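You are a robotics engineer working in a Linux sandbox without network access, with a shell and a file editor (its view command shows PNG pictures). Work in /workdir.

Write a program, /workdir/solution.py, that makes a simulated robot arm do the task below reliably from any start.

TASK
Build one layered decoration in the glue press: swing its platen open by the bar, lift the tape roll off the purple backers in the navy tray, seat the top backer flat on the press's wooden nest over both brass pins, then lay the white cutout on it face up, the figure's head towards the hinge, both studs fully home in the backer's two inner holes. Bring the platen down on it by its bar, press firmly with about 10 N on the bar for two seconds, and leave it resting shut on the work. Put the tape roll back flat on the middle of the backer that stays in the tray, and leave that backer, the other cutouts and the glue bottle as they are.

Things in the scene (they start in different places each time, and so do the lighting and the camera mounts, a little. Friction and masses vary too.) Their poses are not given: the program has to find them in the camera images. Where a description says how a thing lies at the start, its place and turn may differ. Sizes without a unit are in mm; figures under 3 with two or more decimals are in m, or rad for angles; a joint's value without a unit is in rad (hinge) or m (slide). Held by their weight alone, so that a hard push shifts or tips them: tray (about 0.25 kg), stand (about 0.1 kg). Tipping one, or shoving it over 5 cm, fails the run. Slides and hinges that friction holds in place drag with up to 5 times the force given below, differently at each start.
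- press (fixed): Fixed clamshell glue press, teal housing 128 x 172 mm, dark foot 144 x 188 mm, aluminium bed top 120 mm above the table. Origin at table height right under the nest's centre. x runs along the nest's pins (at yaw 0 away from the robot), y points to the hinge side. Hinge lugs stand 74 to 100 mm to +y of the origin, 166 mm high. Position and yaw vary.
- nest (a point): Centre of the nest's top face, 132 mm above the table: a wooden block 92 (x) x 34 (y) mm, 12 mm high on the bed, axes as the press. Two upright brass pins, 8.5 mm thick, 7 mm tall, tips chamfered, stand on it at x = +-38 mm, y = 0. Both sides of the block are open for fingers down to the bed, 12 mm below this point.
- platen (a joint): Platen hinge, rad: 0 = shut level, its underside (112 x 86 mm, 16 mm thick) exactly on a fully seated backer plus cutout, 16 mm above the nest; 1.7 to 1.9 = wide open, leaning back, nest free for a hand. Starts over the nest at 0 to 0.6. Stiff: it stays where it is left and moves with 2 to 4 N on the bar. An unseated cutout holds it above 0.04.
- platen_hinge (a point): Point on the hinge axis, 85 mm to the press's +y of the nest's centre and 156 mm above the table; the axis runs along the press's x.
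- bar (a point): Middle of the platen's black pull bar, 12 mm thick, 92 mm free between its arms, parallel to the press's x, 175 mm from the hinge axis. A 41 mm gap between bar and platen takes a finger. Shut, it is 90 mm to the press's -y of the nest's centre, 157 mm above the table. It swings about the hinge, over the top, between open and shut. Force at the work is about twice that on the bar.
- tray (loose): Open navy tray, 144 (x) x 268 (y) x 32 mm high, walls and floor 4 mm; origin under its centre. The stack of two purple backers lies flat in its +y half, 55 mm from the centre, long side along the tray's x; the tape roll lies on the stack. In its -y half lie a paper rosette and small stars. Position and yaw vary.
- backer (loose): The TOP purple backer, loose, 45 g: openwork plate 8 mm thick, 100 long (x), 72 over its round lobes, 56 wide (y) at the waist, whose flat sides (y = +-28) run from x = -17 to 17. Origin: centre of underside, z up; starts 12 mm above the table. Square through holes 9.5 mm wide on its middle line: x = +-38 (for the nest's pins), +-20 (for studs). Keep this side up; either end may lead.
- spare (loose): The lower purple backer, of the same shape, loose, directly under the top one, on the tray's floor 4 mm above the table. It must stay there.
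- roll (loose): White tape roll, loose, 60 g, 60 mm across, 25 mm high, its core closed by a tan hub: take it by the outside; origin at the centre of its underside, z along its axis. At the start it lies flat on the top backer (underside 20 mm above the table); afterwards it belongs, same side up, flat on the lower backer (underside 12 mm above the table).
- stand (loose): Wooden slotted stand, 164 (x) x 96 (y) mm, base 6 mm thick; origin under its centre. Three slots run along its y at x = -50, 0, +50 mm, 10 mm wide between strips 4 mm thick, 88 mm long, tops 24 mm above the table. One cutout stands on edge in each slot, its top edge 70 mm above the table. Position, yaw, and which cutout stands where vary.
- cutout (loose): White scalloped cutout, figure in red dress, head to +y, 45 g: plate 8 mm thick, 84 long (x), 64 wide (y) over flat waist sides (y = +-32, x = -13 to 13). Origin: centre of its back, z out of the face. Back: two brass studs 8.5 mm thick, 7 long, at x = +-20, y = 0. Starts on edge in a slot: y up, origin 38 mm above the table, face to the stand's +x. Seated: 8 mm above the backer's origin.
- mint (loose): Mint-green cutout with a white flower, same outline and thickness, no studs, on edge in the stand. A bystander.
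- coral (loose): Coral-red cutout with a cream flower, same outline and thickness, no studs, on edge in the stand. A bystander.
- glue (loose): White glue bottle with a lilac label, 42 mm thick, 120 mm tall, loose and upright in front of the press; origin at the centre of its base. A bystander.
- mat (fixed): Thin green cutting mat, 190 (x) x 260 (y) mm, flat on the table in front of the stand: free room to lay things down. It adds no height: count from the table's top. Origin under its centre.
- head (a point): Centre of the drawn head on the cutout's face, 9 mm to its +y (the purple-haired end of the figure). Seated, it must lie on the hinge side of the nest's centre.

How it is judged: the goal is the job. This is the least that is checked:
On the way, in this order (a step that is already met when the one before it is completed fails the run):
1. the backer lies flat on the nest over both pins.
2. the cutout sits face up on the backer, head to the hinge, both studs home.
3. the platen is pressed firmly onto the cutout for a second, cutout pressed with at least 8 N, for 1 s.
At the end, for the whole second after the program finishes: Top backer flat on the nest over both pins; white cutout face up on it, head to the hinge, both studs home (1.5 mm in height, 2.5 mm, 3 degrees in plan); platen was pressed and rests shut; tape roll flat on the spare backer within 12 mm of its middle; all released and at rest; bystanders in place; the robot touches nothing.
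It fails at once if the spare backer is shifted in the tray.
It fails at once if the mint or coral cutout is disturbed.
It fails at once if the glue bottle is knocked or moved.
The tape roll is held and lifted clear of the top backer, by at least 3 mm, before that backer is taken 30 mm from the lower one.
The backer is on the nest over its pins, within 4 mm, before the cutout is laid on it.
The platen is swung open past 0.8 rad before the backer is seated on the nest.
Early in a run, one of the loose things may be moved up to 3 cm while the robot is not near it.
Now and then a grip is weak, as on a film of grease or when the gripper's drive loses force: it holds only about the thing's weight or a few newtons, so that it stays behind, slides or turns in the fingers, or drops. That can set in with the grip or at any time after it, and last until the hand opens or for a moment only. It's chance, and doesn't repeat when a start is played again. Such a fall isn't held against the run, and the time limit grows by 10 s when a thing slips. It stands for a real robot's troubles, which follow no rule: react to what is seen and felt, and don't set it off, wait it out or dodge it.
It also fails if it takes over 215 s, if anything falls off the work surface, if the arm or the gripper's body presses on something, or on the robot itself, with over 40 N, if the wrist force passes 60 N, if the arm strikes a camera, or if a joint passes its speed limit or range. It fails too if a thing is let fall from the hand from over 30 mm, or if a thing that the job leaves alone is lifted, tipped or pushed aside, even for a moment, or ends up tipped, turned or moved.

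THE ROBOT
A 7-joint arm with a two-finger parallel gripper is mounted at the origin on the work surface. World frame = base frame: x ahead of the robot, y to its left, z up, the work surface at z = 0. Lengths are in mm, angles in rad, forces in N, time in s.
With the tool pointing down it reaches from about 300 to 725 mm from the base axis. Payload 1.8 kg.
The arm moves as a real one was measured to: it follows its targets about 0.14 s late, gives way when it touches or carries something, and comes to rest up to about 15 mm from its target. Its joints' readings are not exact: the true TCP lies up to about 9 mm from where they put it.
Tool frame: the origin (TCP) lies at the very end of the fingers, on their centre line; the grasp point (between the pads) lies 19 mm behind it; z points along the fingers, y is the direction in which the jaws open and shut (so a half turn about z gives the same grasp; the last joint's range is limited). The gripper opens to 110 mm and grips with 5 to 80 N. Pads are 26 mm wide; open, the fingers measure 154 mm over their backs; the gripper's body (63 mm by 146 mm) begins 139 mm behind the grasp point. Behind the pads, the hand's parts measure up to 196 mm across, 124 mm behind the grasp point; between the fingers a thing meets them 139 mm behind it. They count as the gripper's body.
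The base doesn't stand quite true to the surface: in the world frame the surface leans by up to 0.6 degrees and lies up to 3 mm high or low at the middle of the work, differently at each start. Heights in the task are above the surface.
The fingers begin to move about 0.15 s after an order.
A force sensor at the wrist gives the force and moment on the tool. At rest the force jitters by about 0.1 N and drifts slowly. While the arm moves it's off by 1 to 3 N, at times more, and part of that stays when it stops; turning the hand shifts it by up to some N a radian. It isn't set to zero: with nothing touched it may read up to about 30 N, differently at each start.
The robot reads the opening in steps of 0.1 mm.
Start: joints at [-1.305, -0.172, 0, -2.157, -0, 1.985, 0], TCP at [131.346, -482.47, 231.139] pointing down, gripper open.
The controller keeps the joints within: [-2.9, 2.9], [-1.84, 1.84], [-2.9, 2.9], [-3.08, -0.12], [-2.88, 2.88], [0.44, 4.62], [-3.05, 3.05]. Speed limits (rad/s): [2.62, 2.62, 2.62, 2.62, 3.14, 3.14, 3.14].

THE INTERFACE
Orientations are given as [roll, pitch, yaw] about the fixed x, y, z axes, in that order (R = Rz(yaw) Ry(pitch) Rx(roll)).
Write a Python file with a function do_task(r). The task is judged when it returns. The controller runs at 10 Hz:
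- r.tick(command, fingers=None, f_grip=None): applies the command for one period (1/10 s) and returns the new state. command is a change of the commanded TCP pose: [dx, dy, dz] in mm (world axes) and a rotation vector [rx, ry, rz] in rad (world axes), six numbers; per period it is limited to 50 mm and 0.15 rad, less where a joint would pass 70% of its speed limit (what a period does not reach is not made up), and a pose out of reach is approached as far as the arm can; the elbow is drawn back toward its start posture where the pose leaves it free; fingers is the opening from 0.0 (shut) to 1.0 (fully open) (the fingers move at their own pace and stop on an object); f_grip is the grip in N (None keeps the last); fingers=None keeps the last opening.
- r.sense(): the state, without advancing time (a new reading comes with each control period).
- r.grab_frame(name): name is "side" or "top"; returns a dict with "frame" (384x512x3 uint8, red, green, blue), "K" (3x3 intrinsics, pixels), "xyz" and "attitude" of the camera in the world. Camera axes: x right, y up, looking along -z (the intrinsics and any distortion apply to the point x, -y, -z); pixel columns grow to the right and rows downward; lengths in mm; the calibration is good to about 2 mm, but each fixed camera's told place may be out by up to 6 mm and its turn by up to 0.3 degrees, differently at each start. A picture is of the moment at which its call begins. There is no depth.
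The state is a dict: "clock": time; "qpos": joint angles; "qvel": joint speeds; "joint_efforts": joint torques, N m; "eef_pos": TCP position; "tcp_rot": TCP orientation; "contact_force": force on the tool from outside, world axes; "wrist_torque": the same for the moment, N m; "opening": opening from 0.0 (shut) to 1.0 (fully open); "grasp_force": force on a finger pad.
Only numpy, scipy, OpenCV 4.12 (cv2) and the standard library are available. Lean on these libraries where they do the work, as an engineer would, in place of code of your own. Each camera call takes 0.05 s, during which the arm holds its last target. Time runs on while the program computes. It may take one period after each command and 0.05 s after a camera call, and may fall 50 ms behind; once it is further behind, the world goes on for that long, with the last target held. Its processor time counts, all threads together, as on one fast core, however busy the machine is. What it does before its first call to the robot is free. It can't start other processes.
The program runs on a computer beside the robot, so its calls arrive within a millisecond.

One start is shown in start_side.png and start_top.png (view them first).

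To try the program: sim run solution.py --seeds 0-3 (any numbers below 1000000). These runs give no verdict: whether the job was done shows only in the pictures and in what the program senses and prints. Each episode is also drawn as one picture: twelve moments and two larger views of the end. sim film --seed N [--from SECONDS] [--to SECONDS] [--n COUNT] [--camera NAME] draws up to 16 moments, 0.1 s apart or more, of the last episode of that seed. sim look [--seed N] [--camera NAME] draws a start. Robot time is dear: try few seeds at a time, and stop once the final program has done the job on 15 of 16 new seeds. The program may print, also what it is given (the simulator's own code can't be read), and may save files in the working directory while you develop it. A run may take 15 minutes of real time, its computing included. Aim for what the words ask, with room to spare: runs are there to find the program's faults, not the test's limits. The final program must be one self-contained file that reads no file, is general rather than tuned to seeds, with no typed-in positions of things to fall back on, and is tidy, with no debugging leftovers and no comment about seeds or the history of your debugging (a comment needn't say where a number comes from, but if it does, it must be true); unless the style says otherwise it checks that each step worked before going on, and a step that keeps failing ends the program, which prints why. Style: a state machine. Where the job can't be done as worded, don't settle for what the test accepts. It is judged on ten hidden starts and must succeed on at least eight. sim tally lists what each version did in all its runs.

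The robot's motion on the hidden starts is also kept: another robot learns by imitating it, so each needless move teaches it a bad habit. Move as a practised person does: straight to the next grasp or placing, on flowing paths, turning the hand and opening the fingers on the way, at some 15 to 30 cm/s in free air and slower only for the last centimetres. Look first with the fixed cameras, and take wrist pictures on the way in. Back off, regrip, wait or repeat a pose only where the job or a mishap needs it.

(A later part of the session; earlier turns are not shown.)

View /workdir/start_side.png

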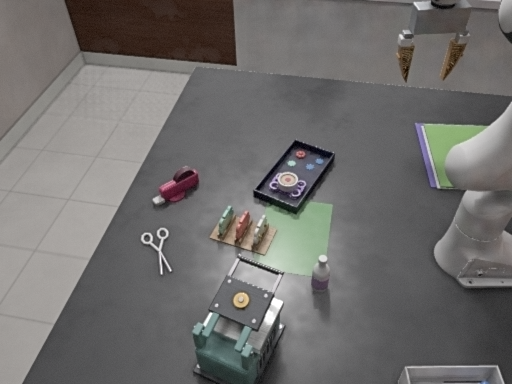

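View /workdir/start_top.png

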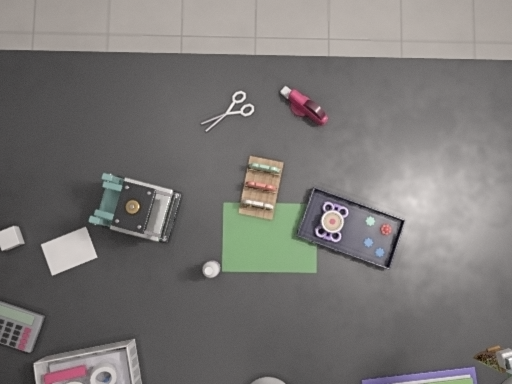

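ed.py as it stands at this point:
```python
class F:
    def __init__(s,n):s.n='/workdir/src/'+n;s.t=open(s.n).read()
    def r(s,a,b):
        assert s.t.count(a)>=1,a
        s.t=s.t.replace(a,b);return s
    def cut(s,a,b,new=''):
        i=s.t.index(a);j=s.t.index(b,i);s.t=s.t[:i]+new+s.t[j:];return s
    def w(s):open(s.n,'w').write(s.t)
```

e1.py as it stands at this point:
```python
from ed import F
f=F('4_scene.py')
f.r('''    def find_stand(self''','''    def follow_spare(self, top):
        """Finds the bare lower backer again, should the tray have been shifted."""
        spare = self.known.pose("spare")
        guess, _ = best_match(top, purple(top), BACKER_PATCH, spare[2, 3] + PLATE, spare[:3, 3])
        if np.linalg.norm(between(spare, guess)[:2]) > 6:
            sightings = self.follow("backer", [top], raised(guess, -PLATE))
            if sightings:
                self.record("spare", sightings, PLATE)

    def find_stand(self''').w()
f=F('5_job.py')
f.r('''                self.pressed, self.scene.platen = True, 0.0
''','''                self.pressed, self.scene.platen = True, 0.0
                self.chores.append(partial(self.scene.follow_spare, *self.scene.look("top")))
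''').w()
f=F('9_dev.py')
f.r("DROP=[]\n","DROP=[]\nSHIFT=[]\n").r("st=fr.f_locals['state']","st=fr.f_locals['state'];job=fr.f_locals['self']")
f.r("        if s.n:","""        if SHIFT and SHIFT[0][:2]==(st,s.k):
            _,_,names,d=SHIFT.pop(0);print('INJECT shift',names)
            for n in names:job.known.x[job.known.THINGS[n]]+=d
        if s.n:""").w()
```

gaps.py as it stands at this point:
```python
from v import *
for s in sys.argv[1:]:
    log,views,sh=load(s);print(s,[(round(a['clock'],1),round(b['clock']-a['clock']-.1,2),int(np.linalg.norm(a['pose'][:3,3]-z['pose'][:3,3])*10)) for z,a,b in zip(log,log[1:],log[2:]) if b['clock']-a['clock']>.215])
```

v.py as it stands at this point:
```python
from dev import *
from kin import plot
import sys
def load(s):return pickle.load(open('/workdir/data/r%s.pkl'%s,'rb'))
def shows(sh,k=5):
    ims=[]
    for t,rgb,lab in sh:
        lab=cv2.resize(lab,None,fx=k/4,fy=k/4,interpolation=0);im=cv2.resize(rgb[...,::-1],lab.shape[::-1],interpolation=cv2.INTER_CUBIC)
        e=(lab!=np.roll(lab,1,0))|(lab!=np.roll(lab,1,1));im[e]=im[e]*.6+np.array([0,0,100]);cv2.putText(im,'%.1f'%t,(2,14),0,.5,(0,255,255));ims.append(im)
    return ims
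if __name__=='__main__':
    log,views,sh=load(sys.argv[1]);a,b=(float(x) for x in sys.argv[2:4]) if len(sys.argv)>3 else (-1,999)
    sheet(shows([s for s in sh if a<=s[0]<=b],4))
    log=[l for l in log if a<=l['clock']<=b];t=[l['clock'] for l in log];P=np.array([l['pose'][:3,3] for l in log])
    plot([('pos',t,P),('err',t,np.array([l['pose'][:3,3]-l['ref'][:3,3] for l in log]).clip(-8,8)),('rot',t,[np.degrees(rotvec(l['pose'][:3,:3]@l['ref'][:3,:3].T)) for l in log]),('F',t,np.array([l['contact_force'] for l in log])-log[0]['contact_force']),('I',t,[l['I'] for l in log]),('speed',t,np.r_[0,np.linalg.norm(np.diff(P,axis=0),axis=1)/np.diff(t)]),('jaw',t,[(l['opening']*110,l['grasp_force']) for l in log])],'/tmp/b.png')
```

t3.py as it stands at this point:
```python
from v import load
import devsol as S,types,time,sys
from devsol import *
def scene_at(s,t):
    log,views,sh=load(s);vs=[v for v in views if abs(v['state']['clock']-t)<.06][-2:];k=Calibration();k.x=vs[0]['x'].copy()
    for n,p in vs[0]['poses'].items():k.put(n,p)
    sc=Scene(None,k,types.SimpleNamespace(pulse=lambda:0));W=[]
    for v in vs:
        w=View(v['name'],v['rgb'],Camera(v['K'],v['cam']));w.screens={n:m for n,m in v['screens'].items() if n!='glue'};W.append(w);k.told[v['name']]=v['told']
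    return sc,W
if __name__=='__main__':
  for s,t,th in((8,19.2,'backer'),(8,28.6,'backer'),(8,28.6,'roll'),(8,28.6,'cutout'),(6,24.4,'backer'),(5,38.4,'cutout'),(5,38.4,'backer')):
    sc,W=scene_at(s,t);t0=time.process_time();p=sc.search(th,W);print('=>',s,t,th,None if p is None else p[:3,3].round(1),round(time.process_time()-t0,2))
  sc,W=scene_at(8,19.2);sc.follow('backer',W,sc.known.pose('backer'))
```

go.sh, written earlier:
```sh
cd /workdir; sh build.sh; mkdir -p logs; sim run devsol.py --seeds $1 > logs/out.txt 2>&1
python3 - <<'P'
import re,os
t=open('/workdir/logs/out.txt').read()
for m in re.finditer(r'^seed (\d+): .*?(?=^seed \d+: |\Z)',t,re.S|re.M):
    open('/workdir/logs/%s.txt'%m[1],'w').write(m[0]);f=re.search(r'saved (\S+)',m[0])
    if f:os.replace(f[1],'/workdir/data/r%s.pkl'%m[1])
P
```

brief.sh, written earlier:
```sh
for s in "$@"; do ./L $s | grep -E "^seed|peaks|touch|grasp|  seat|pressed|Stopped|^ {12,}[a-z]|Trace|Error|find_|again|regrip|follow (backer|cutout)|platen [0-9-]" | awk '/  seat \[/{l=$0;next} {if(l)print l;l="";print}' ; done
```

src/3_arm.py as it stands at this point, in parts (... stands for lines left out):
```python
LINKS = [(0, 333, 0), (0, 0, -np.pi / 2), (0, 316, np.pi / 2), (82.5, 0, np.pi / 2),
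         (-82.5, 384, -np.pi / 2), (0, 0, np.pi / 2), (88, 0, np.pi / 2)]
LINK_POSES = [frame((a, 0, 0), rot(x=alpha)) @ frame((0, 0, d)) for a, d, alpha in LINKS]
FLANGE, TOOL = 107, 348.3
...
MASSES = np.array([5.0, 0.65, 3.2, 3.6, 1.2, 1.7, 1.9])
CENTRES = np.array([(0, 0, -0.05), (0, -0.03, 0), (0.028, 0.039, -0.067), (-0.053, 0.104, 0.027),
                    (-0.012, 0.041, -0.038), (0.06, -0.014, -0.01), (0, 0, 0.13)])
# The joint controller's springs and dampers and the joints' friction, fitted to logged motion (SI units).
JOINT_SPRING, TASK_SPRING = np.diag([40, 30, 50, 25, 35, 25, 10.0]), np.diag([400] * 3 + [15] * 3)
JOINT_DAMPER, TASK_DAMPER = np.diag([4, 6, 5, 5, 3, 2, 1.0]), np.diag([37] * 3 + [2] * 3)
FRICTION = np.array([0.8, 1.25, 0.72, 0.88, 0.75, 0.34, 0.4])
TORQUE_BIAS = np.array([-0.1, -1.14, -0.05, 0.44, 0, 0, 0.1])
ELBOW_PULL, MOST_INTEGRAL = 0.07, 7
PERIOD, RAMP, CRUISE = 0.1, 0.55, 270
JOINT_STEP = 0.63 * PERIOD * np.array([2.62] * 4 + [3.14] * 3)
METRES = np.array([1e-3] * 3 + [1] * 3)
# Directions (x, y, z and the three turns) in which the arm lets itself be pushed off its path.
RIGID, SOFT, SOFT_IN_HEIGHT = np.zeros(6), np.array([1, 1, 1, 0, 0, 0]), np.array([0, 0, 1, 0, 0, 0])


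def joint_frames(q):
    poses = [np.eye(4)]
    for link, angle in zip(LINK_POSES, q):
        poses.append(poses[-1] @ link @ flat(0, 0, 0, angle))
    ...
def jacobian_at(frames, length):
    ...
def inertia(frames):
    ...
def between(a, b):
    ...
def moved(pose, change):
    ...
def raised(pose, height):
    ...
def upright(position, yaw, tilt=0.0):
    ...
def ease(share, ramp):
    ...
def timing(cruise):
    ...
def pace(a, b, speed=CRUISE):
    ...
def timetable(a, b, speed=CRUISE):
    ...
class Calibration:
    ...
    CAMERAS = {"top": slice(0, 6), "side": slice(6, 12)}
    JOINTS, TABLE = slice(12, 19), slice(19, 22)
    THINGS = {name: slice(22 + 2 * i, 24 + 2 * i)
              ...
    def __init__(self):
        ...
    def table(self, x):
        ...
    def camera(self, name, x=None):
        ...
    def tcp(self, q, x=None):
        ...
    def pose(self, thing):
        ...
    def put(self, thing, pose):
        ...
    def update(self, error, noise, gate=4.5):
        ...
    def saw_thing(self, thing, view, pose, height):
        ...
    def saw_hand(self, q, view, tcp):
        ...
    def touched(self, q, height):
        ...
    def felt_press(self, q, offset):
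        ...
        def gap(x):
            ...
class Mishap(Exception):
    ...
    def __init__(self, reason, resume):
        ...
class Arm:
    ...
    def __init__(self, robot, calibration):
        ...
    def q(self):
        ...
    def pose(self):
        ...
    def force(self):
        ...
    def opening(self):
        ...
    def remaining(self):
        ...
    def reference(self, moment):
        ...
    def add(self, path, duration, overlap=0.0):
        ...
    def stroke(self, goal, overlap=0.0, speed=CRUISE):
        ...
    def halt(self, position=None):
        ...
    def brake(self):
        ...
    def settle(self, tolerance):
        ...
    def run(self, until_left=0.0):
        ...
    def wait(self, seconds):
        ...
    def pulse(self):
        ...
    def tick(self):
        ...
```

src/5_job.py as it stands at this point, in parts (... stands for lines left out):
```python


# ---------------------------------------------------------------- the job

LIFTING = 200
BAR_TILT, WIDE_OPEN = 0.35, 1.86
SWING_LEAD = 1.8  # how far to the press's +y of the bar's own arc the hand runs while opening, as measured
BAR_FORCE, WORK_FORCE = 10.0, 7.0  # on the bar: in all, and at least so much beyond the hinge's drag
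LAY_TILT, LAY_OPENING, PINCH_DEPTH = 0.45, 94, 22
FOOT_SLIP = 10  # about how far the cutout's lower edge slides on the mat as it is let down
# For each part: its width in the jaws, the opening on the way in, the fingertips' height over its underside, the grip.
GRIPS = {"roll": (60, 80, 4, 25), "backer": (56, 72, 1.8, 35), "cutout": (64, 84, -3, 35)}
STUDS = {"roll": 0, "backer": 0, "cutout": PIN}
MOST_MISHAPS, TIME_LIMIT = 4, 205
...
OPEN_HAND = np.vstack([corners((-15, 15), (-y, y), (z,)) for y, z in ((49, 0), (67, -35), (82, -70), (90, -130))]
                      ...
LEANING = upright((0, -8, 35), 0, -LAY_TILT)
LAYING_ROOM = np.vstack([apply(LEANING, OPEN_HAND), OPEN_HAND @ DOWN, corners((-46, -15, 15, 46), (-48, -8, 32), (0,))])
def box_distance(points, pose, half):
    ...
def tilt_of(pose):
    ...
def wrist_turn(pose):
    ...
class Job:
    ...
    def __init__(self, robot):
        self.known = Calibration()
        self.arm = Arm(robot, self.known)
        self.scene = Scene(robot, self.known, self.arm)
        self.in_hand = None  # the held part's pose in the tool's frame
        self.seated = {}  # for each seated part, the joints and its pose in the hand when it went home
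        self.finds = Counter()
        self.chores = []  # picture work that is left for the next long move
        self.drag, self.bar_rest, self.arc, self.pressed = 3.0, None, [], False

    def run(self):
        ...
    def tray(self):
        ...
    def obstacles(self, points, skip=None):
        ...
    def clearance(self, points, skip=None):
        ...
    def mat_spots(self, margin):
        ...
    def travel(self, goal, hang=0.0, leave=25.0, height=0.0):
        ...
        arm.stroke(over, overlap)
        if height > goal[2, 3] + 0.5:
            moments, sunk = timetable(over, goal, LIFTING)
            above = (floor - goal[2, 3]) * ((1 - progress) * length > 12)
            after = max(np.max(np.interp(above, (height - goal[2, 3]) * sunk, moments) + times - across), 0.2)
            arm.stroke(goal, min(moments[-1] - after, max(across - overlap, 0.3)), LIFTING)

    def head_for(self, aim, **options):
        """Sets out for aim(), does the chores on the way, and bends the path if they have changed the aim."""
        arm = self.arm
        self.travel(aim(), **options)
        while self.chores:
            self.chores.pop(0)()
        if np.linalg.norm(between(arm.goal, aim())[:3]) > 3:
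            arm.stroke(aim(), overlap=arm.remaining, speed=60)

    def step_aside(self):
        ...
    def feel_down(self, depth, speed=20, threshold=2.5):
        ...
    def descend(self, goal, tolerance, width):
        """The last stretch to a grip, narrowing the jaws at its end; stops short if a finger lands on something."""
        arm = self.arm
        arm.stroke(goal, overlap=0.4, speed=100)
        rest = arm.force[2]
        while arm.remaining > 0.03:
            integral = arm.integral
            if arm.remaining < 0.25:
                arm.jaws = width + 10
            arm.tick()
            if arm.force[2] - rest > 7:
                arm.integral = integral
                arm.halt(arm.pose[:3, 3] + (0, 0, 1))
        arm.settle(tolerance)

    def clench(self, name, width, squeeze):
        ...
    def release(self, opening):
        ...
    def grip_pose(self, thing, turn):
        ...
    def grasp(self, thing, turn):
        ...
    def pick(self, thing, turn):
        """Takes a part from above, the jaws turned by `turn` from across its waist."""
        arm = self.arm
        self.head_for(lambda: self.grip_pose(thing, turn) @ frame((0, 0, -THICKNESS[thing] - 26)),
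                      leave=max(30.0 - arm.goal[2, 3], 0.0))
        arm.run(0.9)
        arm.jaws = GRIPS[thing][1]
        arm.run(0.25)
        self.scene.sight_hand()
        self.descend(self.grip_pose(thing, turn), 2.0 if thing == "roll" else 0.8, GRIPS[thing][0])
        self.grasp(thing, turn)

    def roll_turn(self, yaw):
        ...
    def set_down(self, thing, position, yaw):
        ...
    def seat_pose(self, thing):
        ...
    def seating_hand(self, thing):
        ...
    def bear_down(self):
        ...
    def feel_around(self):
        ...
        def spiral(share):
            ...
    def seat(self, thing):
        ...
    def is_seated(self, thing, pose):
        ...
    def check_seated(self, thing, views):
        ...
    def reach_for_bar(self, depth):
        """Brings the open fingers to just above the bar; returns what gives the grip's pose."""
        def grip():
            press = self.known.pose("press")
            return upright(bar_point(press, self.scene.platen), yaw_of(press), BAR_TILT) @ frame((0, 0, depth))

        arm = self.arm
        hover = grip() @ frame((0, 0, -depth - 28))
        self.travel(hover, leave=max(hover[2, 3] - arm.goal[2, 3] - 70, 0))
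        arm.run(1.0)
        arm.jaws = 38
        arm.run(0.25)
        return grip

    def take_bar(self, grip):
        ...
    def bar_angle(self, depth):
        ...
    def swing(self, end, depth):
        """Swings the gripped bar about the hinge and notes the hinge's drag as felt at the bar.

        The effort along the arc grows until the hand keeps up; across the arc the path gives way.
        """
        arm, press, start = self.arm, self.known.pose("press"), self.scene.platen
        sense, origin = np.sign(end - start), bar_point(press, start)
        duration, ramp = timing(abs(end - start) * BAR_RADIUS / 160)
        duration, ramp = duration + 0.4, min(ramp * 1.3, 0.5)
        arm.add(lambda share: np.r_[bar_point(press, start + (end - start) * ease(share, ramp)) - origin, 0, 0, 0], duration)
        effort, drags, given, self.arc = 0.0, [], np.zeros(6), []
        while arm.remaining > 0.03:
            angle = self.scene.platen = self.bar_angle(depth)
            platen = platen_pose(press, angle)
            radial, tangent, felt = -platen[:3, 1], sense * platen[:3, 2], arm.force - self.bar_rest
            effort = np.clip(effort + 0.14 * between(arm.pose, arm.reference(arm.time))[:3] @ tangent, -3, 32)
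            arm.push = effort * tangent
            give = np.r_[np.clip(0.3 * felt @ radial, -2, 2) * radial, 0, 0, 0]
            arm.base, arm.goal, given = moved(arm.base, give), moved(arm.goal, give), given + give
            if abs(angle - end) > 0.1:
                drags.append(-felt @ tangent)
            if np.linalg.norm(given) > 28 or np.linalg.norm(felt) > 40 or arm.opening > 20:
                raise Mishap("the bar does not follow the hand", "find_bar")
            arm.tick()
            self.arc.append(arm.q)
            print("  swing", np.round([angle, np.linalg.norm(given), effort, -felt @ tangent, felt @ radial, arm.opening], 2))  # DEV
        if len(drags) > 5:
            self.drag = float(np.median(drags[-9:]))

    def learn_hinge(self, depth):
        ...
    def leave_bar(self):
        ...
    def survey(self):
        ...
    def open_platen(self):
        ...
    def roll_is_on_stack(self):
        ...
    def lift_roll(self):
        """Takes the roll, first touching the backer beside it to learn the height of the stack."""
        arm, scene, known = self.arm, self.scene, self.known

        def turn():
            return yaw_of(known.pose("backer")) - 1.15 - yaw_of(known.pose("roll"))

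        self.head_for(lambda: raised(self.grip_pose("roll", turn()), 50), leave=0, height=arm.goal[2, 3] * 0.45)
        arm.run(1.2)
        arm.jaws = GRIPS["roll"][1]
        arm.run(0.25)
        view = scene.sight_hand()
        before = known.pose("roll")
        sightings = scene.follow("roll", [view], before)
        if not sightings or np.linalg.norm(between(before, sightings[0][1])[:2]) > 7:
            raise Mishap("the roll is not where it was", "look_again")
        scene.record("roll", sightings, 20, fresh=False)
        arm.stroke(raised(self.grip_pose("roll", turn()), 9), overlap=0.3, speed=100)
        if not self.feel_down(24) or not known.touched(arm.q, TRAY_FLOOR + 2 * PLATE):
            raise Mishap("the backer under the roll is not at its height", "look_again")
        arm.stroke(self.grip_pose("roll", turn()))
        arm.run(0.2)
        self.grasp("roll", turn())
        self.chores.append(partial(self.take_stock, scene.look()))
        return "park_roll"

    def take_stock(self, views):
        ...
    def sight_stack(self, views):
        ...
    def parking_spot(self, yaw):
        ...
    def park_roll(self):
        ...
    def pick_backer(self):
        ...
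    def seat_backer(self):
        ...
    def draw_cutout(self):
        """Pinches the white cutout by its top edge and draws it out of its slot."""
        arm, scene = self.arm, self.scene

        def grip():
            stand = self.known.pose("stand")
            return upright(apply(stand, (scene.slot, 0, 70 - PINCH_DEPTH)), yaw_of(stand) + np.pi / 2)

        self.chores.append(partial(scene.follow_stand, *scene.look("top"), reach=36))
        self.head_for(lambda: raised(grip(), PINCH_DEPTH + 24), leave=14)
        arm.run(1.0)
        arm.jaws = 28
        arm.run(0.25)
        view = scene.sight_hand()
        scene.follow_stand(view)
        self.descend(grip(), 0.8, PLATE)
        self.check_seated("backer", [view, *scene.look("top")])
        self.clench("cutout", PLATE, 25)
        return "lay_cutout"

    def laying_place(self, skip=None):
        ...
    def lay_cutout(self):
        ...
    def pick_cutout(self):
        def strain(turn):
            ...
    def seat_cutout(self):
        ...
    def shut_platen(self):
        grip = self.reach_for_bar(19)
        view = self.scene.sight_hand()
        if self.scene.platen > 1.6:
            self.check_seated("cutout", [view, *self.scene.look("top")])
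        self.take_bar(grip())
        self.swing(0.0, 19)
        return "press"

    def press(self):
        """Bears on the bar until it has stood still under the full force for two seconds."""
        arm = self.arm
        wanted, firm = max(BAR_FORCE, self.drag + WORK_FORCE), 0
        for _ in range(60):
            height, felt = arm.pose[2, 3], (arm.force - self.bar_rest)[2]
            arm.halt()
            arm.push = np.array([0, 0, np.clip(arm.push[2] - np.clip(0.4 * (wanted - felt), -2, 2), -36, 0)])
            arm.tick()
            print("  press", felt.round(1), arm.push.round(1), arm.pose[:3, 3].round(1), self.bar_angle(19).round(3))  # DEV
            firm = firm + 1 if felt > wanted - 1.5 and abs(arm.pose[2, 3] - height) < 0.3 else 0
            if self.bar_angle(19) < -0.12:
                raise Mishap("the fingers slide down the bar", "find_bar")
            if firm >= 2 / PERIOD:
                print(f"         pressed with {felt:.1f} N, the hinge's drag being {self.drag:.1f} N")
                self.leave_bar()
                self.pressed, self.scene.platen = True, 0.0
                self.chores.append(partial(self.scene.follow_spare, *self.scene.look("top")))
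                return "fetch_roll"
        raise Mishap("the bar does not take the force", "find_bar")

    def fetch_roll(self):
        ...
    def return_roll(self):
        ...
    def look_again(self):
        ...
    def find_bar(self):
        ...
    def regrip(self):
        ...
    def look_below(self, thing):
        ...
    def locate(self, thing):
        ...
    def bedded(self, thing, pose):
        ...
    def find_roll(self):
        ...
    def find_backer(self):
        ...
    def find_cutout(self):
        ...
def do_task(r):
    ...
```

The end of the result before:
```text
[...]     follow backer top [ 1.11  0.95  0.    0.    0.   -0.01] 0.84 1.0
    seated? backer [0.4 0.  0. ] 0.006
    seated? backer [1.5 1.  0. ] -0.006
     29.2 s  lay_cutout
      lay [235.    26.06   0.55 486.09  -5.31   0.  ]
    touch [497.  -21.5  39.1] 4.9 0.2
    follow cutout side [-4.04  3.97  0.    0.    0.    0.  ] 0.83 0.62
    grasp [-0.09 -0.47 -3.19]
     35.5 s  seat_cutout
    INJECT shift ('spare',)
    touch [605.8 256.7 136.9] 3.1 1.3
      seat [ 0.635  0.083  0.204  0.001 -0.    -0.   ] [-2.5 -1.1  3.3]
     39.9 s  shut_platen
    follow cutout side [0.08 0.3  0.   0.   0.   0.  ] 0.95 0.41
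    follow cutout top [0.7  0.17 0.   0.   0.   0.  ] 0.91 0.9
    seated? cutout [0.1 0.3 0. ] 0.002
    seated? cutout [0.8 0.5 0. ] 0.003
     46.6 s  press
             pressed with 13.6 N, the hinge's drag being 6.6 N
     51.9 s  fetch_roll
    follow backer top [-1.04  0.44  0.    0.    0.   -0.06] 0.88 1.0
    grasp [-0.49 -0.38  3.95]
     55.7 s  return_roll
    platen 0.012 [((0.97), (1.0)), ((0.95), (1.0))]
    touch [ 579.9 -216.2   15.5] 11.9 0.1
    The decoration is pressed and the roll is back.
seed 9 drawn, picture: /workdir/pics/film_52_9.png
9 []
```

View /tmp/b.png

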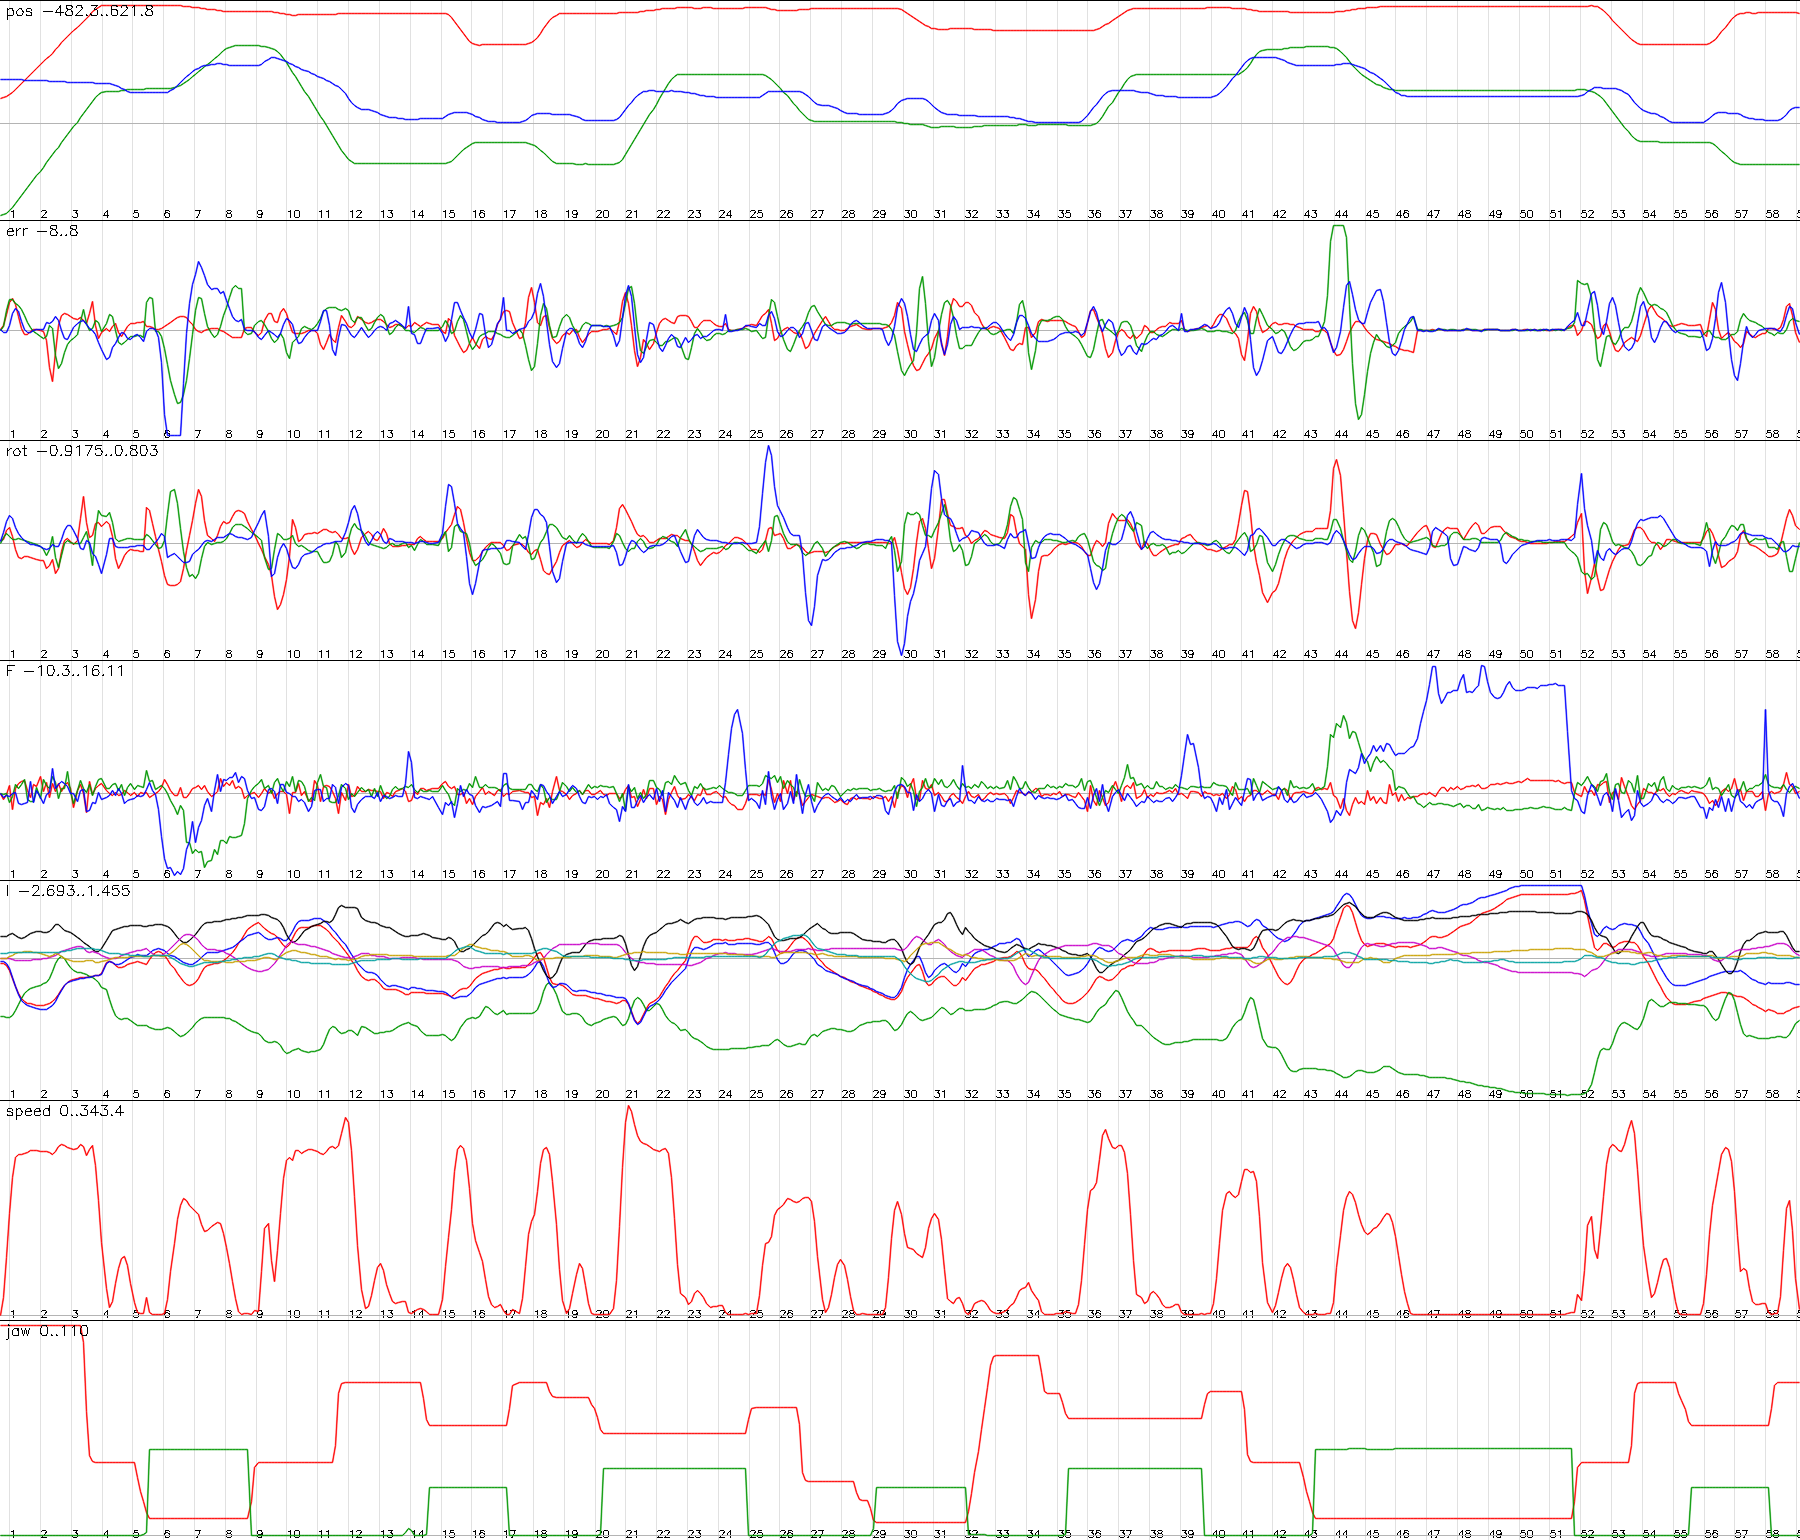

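```bash
cd /workdir && cat > e1.py <<'E'
from ed import F
F('3_arm.py').r("0.1, 0.55, 270","0.1, 0.55, 260").r("RIGID, SOFT, SOFT_IN_HEIGHT = np.zeros(6), np.array([1, 1, 1, 0, 0, 0]), np.array([0, 0, 1, 0, 0, 0])","RIGID, LIMP = np.zeros(6), np.ones(6)\nSOFT, SOFT_IN_HEIGHT = np.array([1, 1, 1, 0, 0, 0]), np.array([0, 0, 1, 0, 0, 0])").w()
f=F('5_job.py')
f.r("LIFTING = 200","LIFTING = 180").r("10.0, 7.0","10.0, 6.0")
f.r('''        while self.chores:
            self.chores.pop(0)()
        if np''','''        self.do_chores()
        if np''').r("    def head_for(",'''    def do_chores(self):
        while self.chores:
            self.chores.pop(0)()

    def head_for(''').r("left for the next long move","left to be done during the next move")
f.r('''        rest = arm.force[2]
        while''','''        rest = arm.force[2]
        self.do_chores()
        while''')
f.r('''        arm.run(0.9)
        arm.jaws = GRIPS[thing][1]
        arm.run(0.25)''','''        arm.run(1.0)
        arm.jaws = GRIPS[thing][1]
        arm.run(0.5)''')
f.r("arm.run(1.0)\n        arm.jaws = 38\n        arm.run(0.25)","arm.run(1.2)\n        arm.jaws = 38\n        arm.run(0.5)")
f.r('''GRIPS["roll"][1]
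        arm.run(0.25)''','''GRIPS["roll"][1]
        arm.run(0.6)''').r("9), overlap=0.3, speed=100)","9), overlap=0.4, speed=100)")
f.r("arm.run(1.0)\n        arm.jaws = 28\n        arm.run(0.25)","arm.run(1.2)\n        arm.jaws = 28\n        arm.run(0.6)")
f.r('''        self.descend(grip(), 0.8, PLATE)
        self.check_seated("backer", [view, *scene.look("top")])
''','''        self.chores.append(lambda: self.check_seated("backer", [view, *scene.look("top")]))
        self.descend(grip(), 0.8, PLATE)
''')
f.r('''            self.check_seated("cutout", [view, *self.scene.look("top")])''','''            self.chores.append(lambda: self.check_seated("cutout", [view, *self.scene.look("top")]))''')
f.r("effort, drags, given, self.arc = 0.0,","effort, drags, given, self.arc = self.drag,")
f.r('''        for _ in range(60):
            height''','''        arm.yielding = LIMP
        for _ in range(60):
            height''').r("np.clip(0.4 * (wanted - felt), -2, 2)","np.clip((0.12 if firm else 0.35) * (wanted - felt), -2, 2)").r("felt > wanted - 1.5 and","felt > wanted - (1.8 if firm else 0.8) and")
f.w()
E
python3 e1.py; sed -i "/#CFG/c\\pass #CFG" src/9_dev.py; sed -i 's/|follow stand|search|  \[a-z_\]+\$/|search/; s/follow (backer|cutout)|/follow cutout side|/; s/|grasp|/|/' brief.sh; cat brief.sh; sh go.sh 10-13; sh brief.sh 10 11 12 13; python3 gaps.py 10 11 12 13
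```

```text
for s in "$@"; do ./L $s | grep -E "^seed|peaks|touch|  seat|pressed|Stopped|^ {12,}[a-z]|Trace|Error|find_|again|regrip|follow cutout side|seated\?|  lay |search|hinge |INJECT|platen [0-9-]" | awk '/  seat \[/{l=$0;next} {if(l)print l;l="";print}' ; done
seed 10: ran (57.58 s, 0.72 s of it while the program computed)
  peaks (forces smoothed over 0.04 s; joint_speed as a share of its limit): {'wrist_N': 13.87, 'joint_speed': 0.65}
    platen 0.455 [((0.95), (1.0)), ((0.96), (1.0))]
    touch [ 534.6 -239.1   21.1] 6.7 2.1
      lay [222.52  29.43   0.55 467.01   5.71   0.  ]
    platen 1.883 [((0.96), (1.0)), ((0.94), (1.0))]
    hinge [3.72 1.83] 0.52
    touch [409.2 -93.    1.3] 3.2 1.3
     19.8 s  seat_backer
    touch [613.3 197.7 135.9] 3.7 1.3
      seat [ 0.373 -0.857  1.643  0.     0.     0.   ] [ 0.9  7.5 14.3]
    seated? backer [-0.6  1.2  0. ] 0.002
    seated? backer [-0.1  0.9  0. ] -0.003
      lay [221.98  25.3    0.55 467.01   5.71   0.  ]
    touch [478.6 -10.2  36. ] 4.1 4.6
    follow cutout side [-4.45  0.98  0.    0.    0.    0.03] 0.9 0.63
     35.1 s  seat_cutout
    touch [614.1 198.  137.2] 3.7 3.2
      seat [ 0.593  0.153 -0.898  0.001  0.    -0.   ] [ 1.6  7.6 11.1]
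    follow cutout side [ 0.07  0.61  0.    0.    0.   -0.01] 0.93 0.82
    seated? cutout [0.1 0.6 0. ] -0.013
    seated? cutout [0.7 1.5 0. ] -0.007
             pressed with 13.5 N, the hinge's drag being 7.6 N
    platen 0.005 [((0.95), (1.0)), ((0.96), (1.0))]
    touch [ 536.3 -239.8   14.3] 4.7 0.6
    The decoration is pressed and the roll is back.
seed 11: ran (61.07 s, 0.92 s of it while the program computed)
  peaks (forces smoothed over 0.04 s; joint_speed as a share of its limit): {'wrist_N': 13.49, 'joint_speed': 0.69}
    platen 0.61 [((0.97), (1.0)), ((0.95), (1.0))]
    touch [ 514.4 -150.    20.8] 4.7 1.8
      lay [248.26  25.08   0.4  482.33  60.14   0.  ]
    platen 1.857 [((0.97), (1.0)), ((0.94), (1.0))]
    hinge [1.24 2.31] 0.67
    touch [386.3 -71.3   2.4] 4.1 1.6
     19.6 s  seat_backer
    touch [553.5 305.  133.4] 6.4 2.0
      seat [-0.98   1.691 -0.36  -0.    -0.    -0.   ] [-5.7  1.2  8.7]
    seated? backer [ 0.2 -0.4  0. ] -0.005
    seated? backer [ 0.4 -0.2  0. ] 0.004
      lay [236.9   25.08   0.55 482.32  36.14   0.  ]
    touch [491.   21.4  36.6] 2.2 0.7
    follow cutout side [ 4.21 -5.85  0.    0.    0.    0.03] 0.91 0.68
     35.1 s  seat_cutout
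    touch [554.  303.2 143.8] 3.7 3.2
      seat [ 3.077  0.185  1.663 -0.    -0.001  0.021] [-3.4  2.3  4.5]
    follow cutout side [-0.83  1.66  0.    0.    0.   -0.02] 0.89 1.0
    seated? cutout [-0.8  1.7  0. ] -0.016
    seated? cutout [-0.3  2.3  0. ] 0.002
             pressed with 11.9 N, the hinge's drag being 6.0 N
    platen -0.007 [((0.97), (1.0)), ((0.97), (1.0))]
    touch [ 512.2 -149.    17. ] 4.1 0.5
    The decoration is pressed and the roll is back.
seed 12: ran (64.73 s, 1.03 s of it while the program computed)
  peaks (forces smoothed over 0.04 s; joint_speed as a share of its limit): {'wrist_N': 18.35, 'joint_speed': 0.62}
    platen 0.359 [((0.95), (1.0)), ((0.97), (1.0))]
    touch [ 562.6 -176.5   22.3] 5.6 1.3
      lay [265.88  23.41   0.4  491.01  90.46   0.  ]
    platen 1.865 [((0.96), (1.0)), ((0.94), (1.0))]
    hinge [2.41 5.27] 0.38
    touch [445.4 -79.7   3.6] 3.2 2.1
     19.8 s  seat_backer
    touch [579.4 291.5 133.8] 5.0 0.5
      seat [-0.572  0.298 -0.47   0.     0.001  0.   ] [0.6 5.3 8.5]
    seated? backer [ 1.1 -1.2  0. ] -0.002
    seated? backer [2.1 0.5 0. ] 0.002
      lay [242.82  24.65   0.4  491.01  90.46   0.  ]
    touch [498.8  74.7  37.3] 2.5 1.5
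    follow cutout side [ 9.4  0.2  0.   0.   0.  -0. ] 0.0 0.47
             the cutout does not lie where it was laid
     32.8 s  find_cutout
    follow cutout side [-1.08 10.76  0.    0.    0.   -0.75] 0.53 0.34
             the jaws did not close on the cutout
     36.3 s  find_cutout
    search [501.8  79.    8.3] [-0.08 -0.01 -0.24] [0.87 0.93]
    follow cutout side [-0.38  0.33  0.    0.    0.    0.  ] 0.85 1.0
     42.4 s  seat_cutout
    touch [580.5 290.1 137.8] 2.7 2.2
      seat [ 0.469  0.2    1.08   0.    -0.    -0.   ] [1.8 5.6 5.1]
    follow cutout side [ 0.98 -0.06  0.    0.    0.   -0.  ] 0.91 0.96
    seated? cutout [ 1.  -0.1  0. ] -0.002
    seated? cutout [1.9 1.1 0. ] -0.0
             pressed with 12.3 N, the hinge's drag being 6.4 N
    platen -0.007 [((0.95), (1.0)), ((0.96), (1.0))]
    touch [ 560.7 -179.4   16.2] 10.1 0.0
    The decoration is pressed and the roll is back.
seed 13: ran (58.46 s, 0.91 s of it while the program computed)
  peaks (forces smoothed over 0.04 s; joint_speed as a share of its limit): {'wrist_N': 11.81, 'joint_speed': 0.58}
    platen 0.567 [((0.96), (1.0)), ((0.95), (1.0))]
    touch [ 532.6 -211.4   20.4] 6.6 1.4
      lay [279.97  25.08   0.55 411.47 -47.91   0.  ]
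    platen 1.852 [((0.97), (1.0)), ((0.93), (1.0))]
    hinge [3.08 2.86] 0.66
    touch [460.2  60.7   4.3] 3.2 1.7
     20.9 s  seat_backer
    touch [554.5 271.  135.3] 5.1 1.1
      seat [-0.01  -0.16   1.549  0.     0.     0.   ] [-2.8  8.9 13.7]
    seated? backer [0.7 1.3 0. ] 0.004
    seated? backer [1.1 1.3 0. ] -0.003
      lay [279.76  25.08   0.55 411.47 -47.91   0.  ]
    touch [421.8 -60.7  38.7] 3.0 1.2
    follow cutout side [-0.67 -1.76  0.    0.    0.    0.02] 0.92 0.74
     35.6 s  seat_cutout
    touch [555.  271.2 137.9] 2.5 2.0
      seat [ 0.641  0.303 -0.399  0.001  0.    -0.   ] [-1.1 10.   9.6]
    follow cutout side [ 0.46  0.93  0.    0.    0.   -0.01] 0.92 0.82
    seated? cutout [0.5 0.9 0. ] -0.012
    seated? cutout [-0.6  1.3  0. ] -0.016
             pressed with 9.5 N, the hinge's drag being 4.1 N
    platen 0.032 [((0.97), (1.0)), ((0.94), (1.0))]
    touch [ 534.1 -208.5   14.8] 4.7 3.3
    The decoration is pressed and the roll is back.
seed 10 drawn, picture: /workdir/pics/film_56_10.png
seed 11 drawn, picture: /workdir/pics/film_56_11.png
seed 12 drawn, picture: /workdir/pics/film_56_12.png
seed 13 drawn, picture: /workdir/pics/film_56_13.png
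10 []
11 []
12 [(14.3, 0.15, 1), (39.0, 0.38, 12)]
13 []
```

```bash
cd /workdir && ./L 11 | sed -n '/ seat_cutout/,/shut_platen/p' | cut -c1-120| awk '/spiral/{n++; if(n%2)next}1'; for s in 10 11 12 13; do ./L $s | grep "  press " | sed -n '2p;4p;6p;8p;$p' | tr '\n' '|' | sed 's/ \+/ /g'; echo;done; python3 - <<'E'
from v import *
ims=[]
log,views,sh=load(12);ims+=shows([s for s in sh if 32<s[0]<39.5],5)
for v in views:
    if 32<v['state']['clock']<39.5 and v['name']=='side':
        c=Camera(v['K'],v['cam']).project(np.array([495,85,25.])).astype(int);im=v['rgb'][...,::-1].copy();ims.append(cv2.resize(im[c[1]-40:c[1]+40,c[0]-40:c[0]+40],None,fx=5,fy=5,interpolation=2))
log,views,sh=load(13);ims+=shows([s for s in sh if 52<s[0]],4)
sheet(ims)
E
```

View /tmp/a.png

```text
     35.1 s  seat_cutout
    hand [553. 302. 166.] [-0.8  2.2] 0.81 1.0
      update [0.39 1.13] [0.36 0.49]
    touch [554.  303.2 143.8] 3.7 3.2
      seat [ 0.842  0.09   8.037  0.    -0.003  0.001] [-3.6  2.4  2.9]
      seat [ 0.764  0.02   7.881  0.001 -0.002  0.   ] [-3.2  2.5  4.1]
      seat [ 0.753  0.012  7.914  0.001 -0.001  0.   ] [-3.3  2.7  3.7]
      seat [0.763 0.024 7.898 0.    0.    0.   ] [-3.4  2.6  4. ]
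      spiral [ 0.77  0.02  8.15 -0.   -0.    0.  ] [-0.   0.3] [-3.   2.6  1.2]
      spiral [ 0.81 -0.11  8.08  0.    0.    0.01] [ 0.3 -1.2] [-3.5  2.9  2.2]
      spiral [ 0.94 -0.12  8.13  0.    0.    0.01] [ 1.8 -1.2] [-4.   2.7  1.4]
      spiral [ 1.25 -0.19  8.09 -0.    0.   -0.  ] [2.6 0.1] [-4.2  2.7  1.7]
      spiral [ 1.31  0.14  8.05 -0.    0.   -0.02] [2.1 1.6] [-3.5  2.1  1.5]
      spiral [ 1.31  0.48  8.05 -0.    0.   -0.02] [0.7 2.3] [-3.5  1.5  1.7]
      spiral [ 1.31  0.97  8.08 -0.   -0.   -0.01] [-0.8  2. ] [-3.   1.7  1.7]
      spiral [ 0.58  1.3   8.21  0.   -0.    0.02] [-1.8  0.8] [-2.9  2.5  1.5]
      spiral [-0.74  0.86  8.27  0.   -0.    0.03] [-2.  -0.8] [-2.4  2.8  1.3]
      spiral [-1.11  0.05  8.29  0.   -0.    0.02] [-1.3 -2.2] [-3.3  3.   1.2]
      spiral [-0.91 -0.94  8.24  0.    0.   -0.01] [-0.  -3.1] [-3.7  3.3  2.5]
      spiral [-0.17 -3.17  8.28  0.    0.   -0.03] [ 1.6 -3.2] [-4.   3.1  1.1]
      spiral [ 0.74 -3.7   8.24 -0.    0.   -0.04] [ 3.  -2.6] [-4.2  2.1  1.4]
      spiral [ 2.25 -2.82  7.82 -0.    0.   -0.01] [ 4.1 -1.4] [-3.4  1.4  0.8]
      spiral [ 2.5  -0.48  4.15 -0.    0.01  0.03] [4.5 0.1] [-2.4  2.1 -3.5]
      seat [ 2.874  0.378  1.611 -0.003  0.007  0.033] [-4.6  1.2  9.5]
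      seat [ 2.918  0.22   1.648 -0.002  0.004  0.032] [-3.6  2.4  3. ]
      seat [ 3.055  0.218  1.645 -0.001  0.     0.024] [-3.8  2.3  4.6]
      seat [ 3.077  0.185  1.663 -0.    -0.001  0.021] [-3.4  2.3  4.5]
     42.7 s  shut_platen
 press [('side', ([612.5, 200.2, 0. ]), (-0.183)), ('top', ([613.6, 198.3, 0. ]), (-0.183))]| press 7.3 [ 0. 0. -11.2] [596. 115.2 139.3] 0.006| press 13.1 [ 0. 0. -13.4] [595.9 115.3 137. ] -0.006| press 13.3 [ 0. 0. -13.5] [595.9 115.3 137. ] -0.007| press 13.5 [ 0. 0. -13.4] [595.9 115.5 137.1] -0.006|
 press [('side', ([553.7, 304. , 0. ]), (-0.232)), ('top', ([552.4, 303.2, 0. ]), (-0.232))]| press 6.0 [ 0. 0. -10.8] [534.5 221.6 136.3] -0.011| press 13.4 [ 0. 0. -10.7] [534.5 221.6 136.1] -0.012| press 12.8 [ 0. 0. -10.5] [534.5 221.6 136.1] -0.012| press 11.9 [ 0. 0. -9.6] [534.5 221.6 136.1] -0.011|
 press [('side', ([579.5, 290.2, 0. ]), (-0.156)), ('top', ([580.3, 290.1, 0. ]), (-0.156))]| press 5.9 [ 0. 0. -10.9] [567.3 206.8 138.2] 0.0| press 11.4 [ 0. 0. -11.3] [567.3 206.8 138.2] 0.001| press 10.6 [ 0. 0. -11.7] [567.3 206.9 138.2] 0.001| press 12.3 [ 0. 0. -13.2] [567.2 206.9 138.2] 0.0|
 press [('side', ([554.5, 270.1, 0. ]), (-0.123)), ('top', ([555.1, 271.2, 0. ]), (-0.123))]| press 3.6 [ 0. 0. -7.7] [542.2 188.2 140.8] 0.015| press 15.7 [ 0. 0. -7.7] [542.3 188.1 137.9] -0.002| press 11.7 [ 0. 0. -7.3] [542.3 188.1 137.9] -0.002| press 9.5 [ 0. 0. -6.8] [542.3 188.2 137.9] -0.001|
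```

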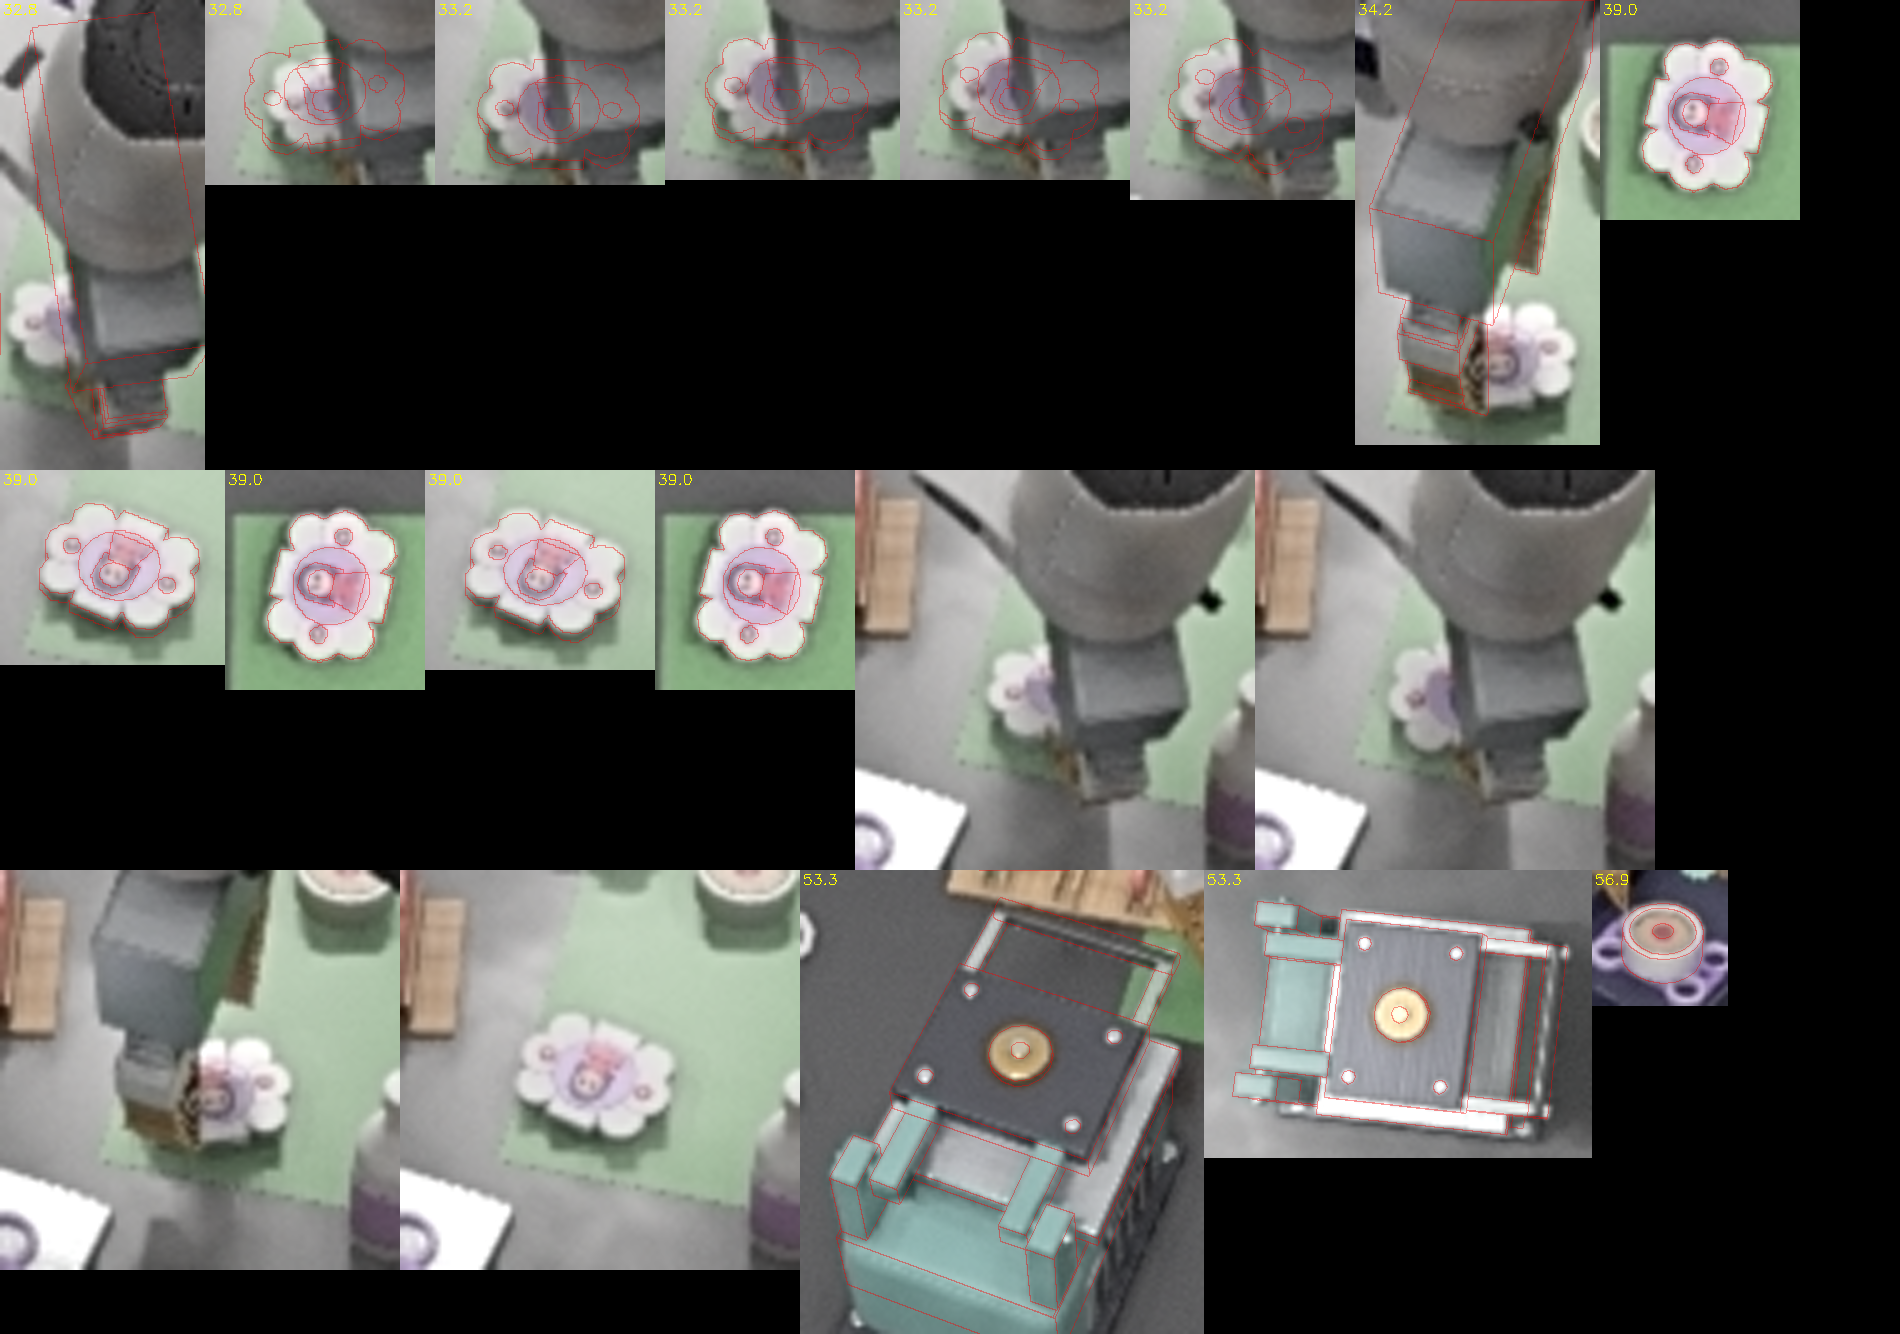

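```bash
cd /workdir && python3 - <<'E'
from t3 import *
import re
log,views,sh=load(13);t0=float(re.search(r'([\d.]+) s  fetch_roll',open('logs/13.txt').read())[1])
for l in log:
    if t0-.6<l['clock']<t0+1.1:print(round(l['clock'],1),l['pose'][:3,3].round(1),round(l['opening']*110,1),round(l['grasp_force'],1),np.round(l['contact_force'],1))
t=[v['state']['clock'] for v in views if v['name']=='top'][-1];sc,W=scene_at(13,t)
for a in(-.03,0,.03,.08):sc.find_platen(W,[a])
P=sc.known.pose('press')
for a in np.arange(-.02,.08,.01):print(round(a,2),[round(float(Overlay(w,PRESS,[P,platen_pose(P,a)]).draw([P,platen_pose(P,a)],.7).match),3) for w in W])
E
```

```text
48.7 [542.3 188.2 137.9] 8.4 45.0 [-2.8  7.4 12. ]
48.8 [542.3 188.2 137.9] 8.4 45.0 [-2.7  7.5 11.9]
48.9 [542.3 188.2 137.9] 8.4 45.0 [-2.5  7.6 11.9]
49.0 [542.3 188.2 138. ] 8.4 45.0 [-2.3  7.8 11.3]
49.1 [542.4 188.2 138.1] 8.4 45.0 [-2.4  7.9  7.9]
49.2 [542.4 188.5 138.1] 17.6 0.0 [-0.7  9.6  3.1]
49.3 [542.4 190.  138.3] 35.3 0.0 [-0.4  9.9  2.7]
49.5 [542.3 191.2 138.7] 37.9 0.0 [-0.4 10.2  1. ]
49.6 [542.2 190.1 144.8] 38.0 0.0 [ 0.2 11.2 -0.2]
49.7 [542.7 186.1 158.7] 38.0 0.0 [-0.3 11.3  1.9]
49.8 [542.9 180.3 174.1] 38.0 0.0 [-0.7 10.7  3.9]
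49.9 [541.3 174.6 183.5] 38.0 0.0 [-0.5  9.7  4.6]
50.0 [537.4 169.1 185. ] 38.0 0.0 [0.6 9.7 3. ]
50.1 [530.7 161.2 182.2] 38.0 0.0 [ 2.1 10.4  2.2]
50.2 [521.8 150.1 179.6] 38.0 0.0 [-0.9 11.9  1.1]
50.3 [510.7 136.1 178.1] 38.0 0.0 [-0.6 10.   2.9]
50.4 [499.  120.1 175.6] 38.0 0.0 [-0.3  9.3  5.1]
platen 0.031 [(np.float32(0.97), np.float64(1.0)), (np.float32(0.94), np.float64(1.0))]
platen 0.032 [(np.float32(0.97), np.float64(1.0)), (np.float32(0.94), np.float64(1.0))]
platen 0.033 [(np.float32(0.97), np.float64(1.0)), (np.float32(0.94), np.float64(1.0))]
platen 0.035 [(np.float32(0.97), np.float64(1.0)), (np.float32(0.94), np.float64(1.0))]
-0.02 [0.966, 0.94]
-0.01 [0.966, 0.94]
0.0 [0.967, 0.941]
0.01 [0.966, 0.941]
0.02 [0.966, 0.941]
0.03 [0.965, 0.942]
0.04 [0.964, 0.942]
0.05 [0.963, 0.943]
0.06 [0.961, 0.942]
0.07 [0.96, 0.942]
```

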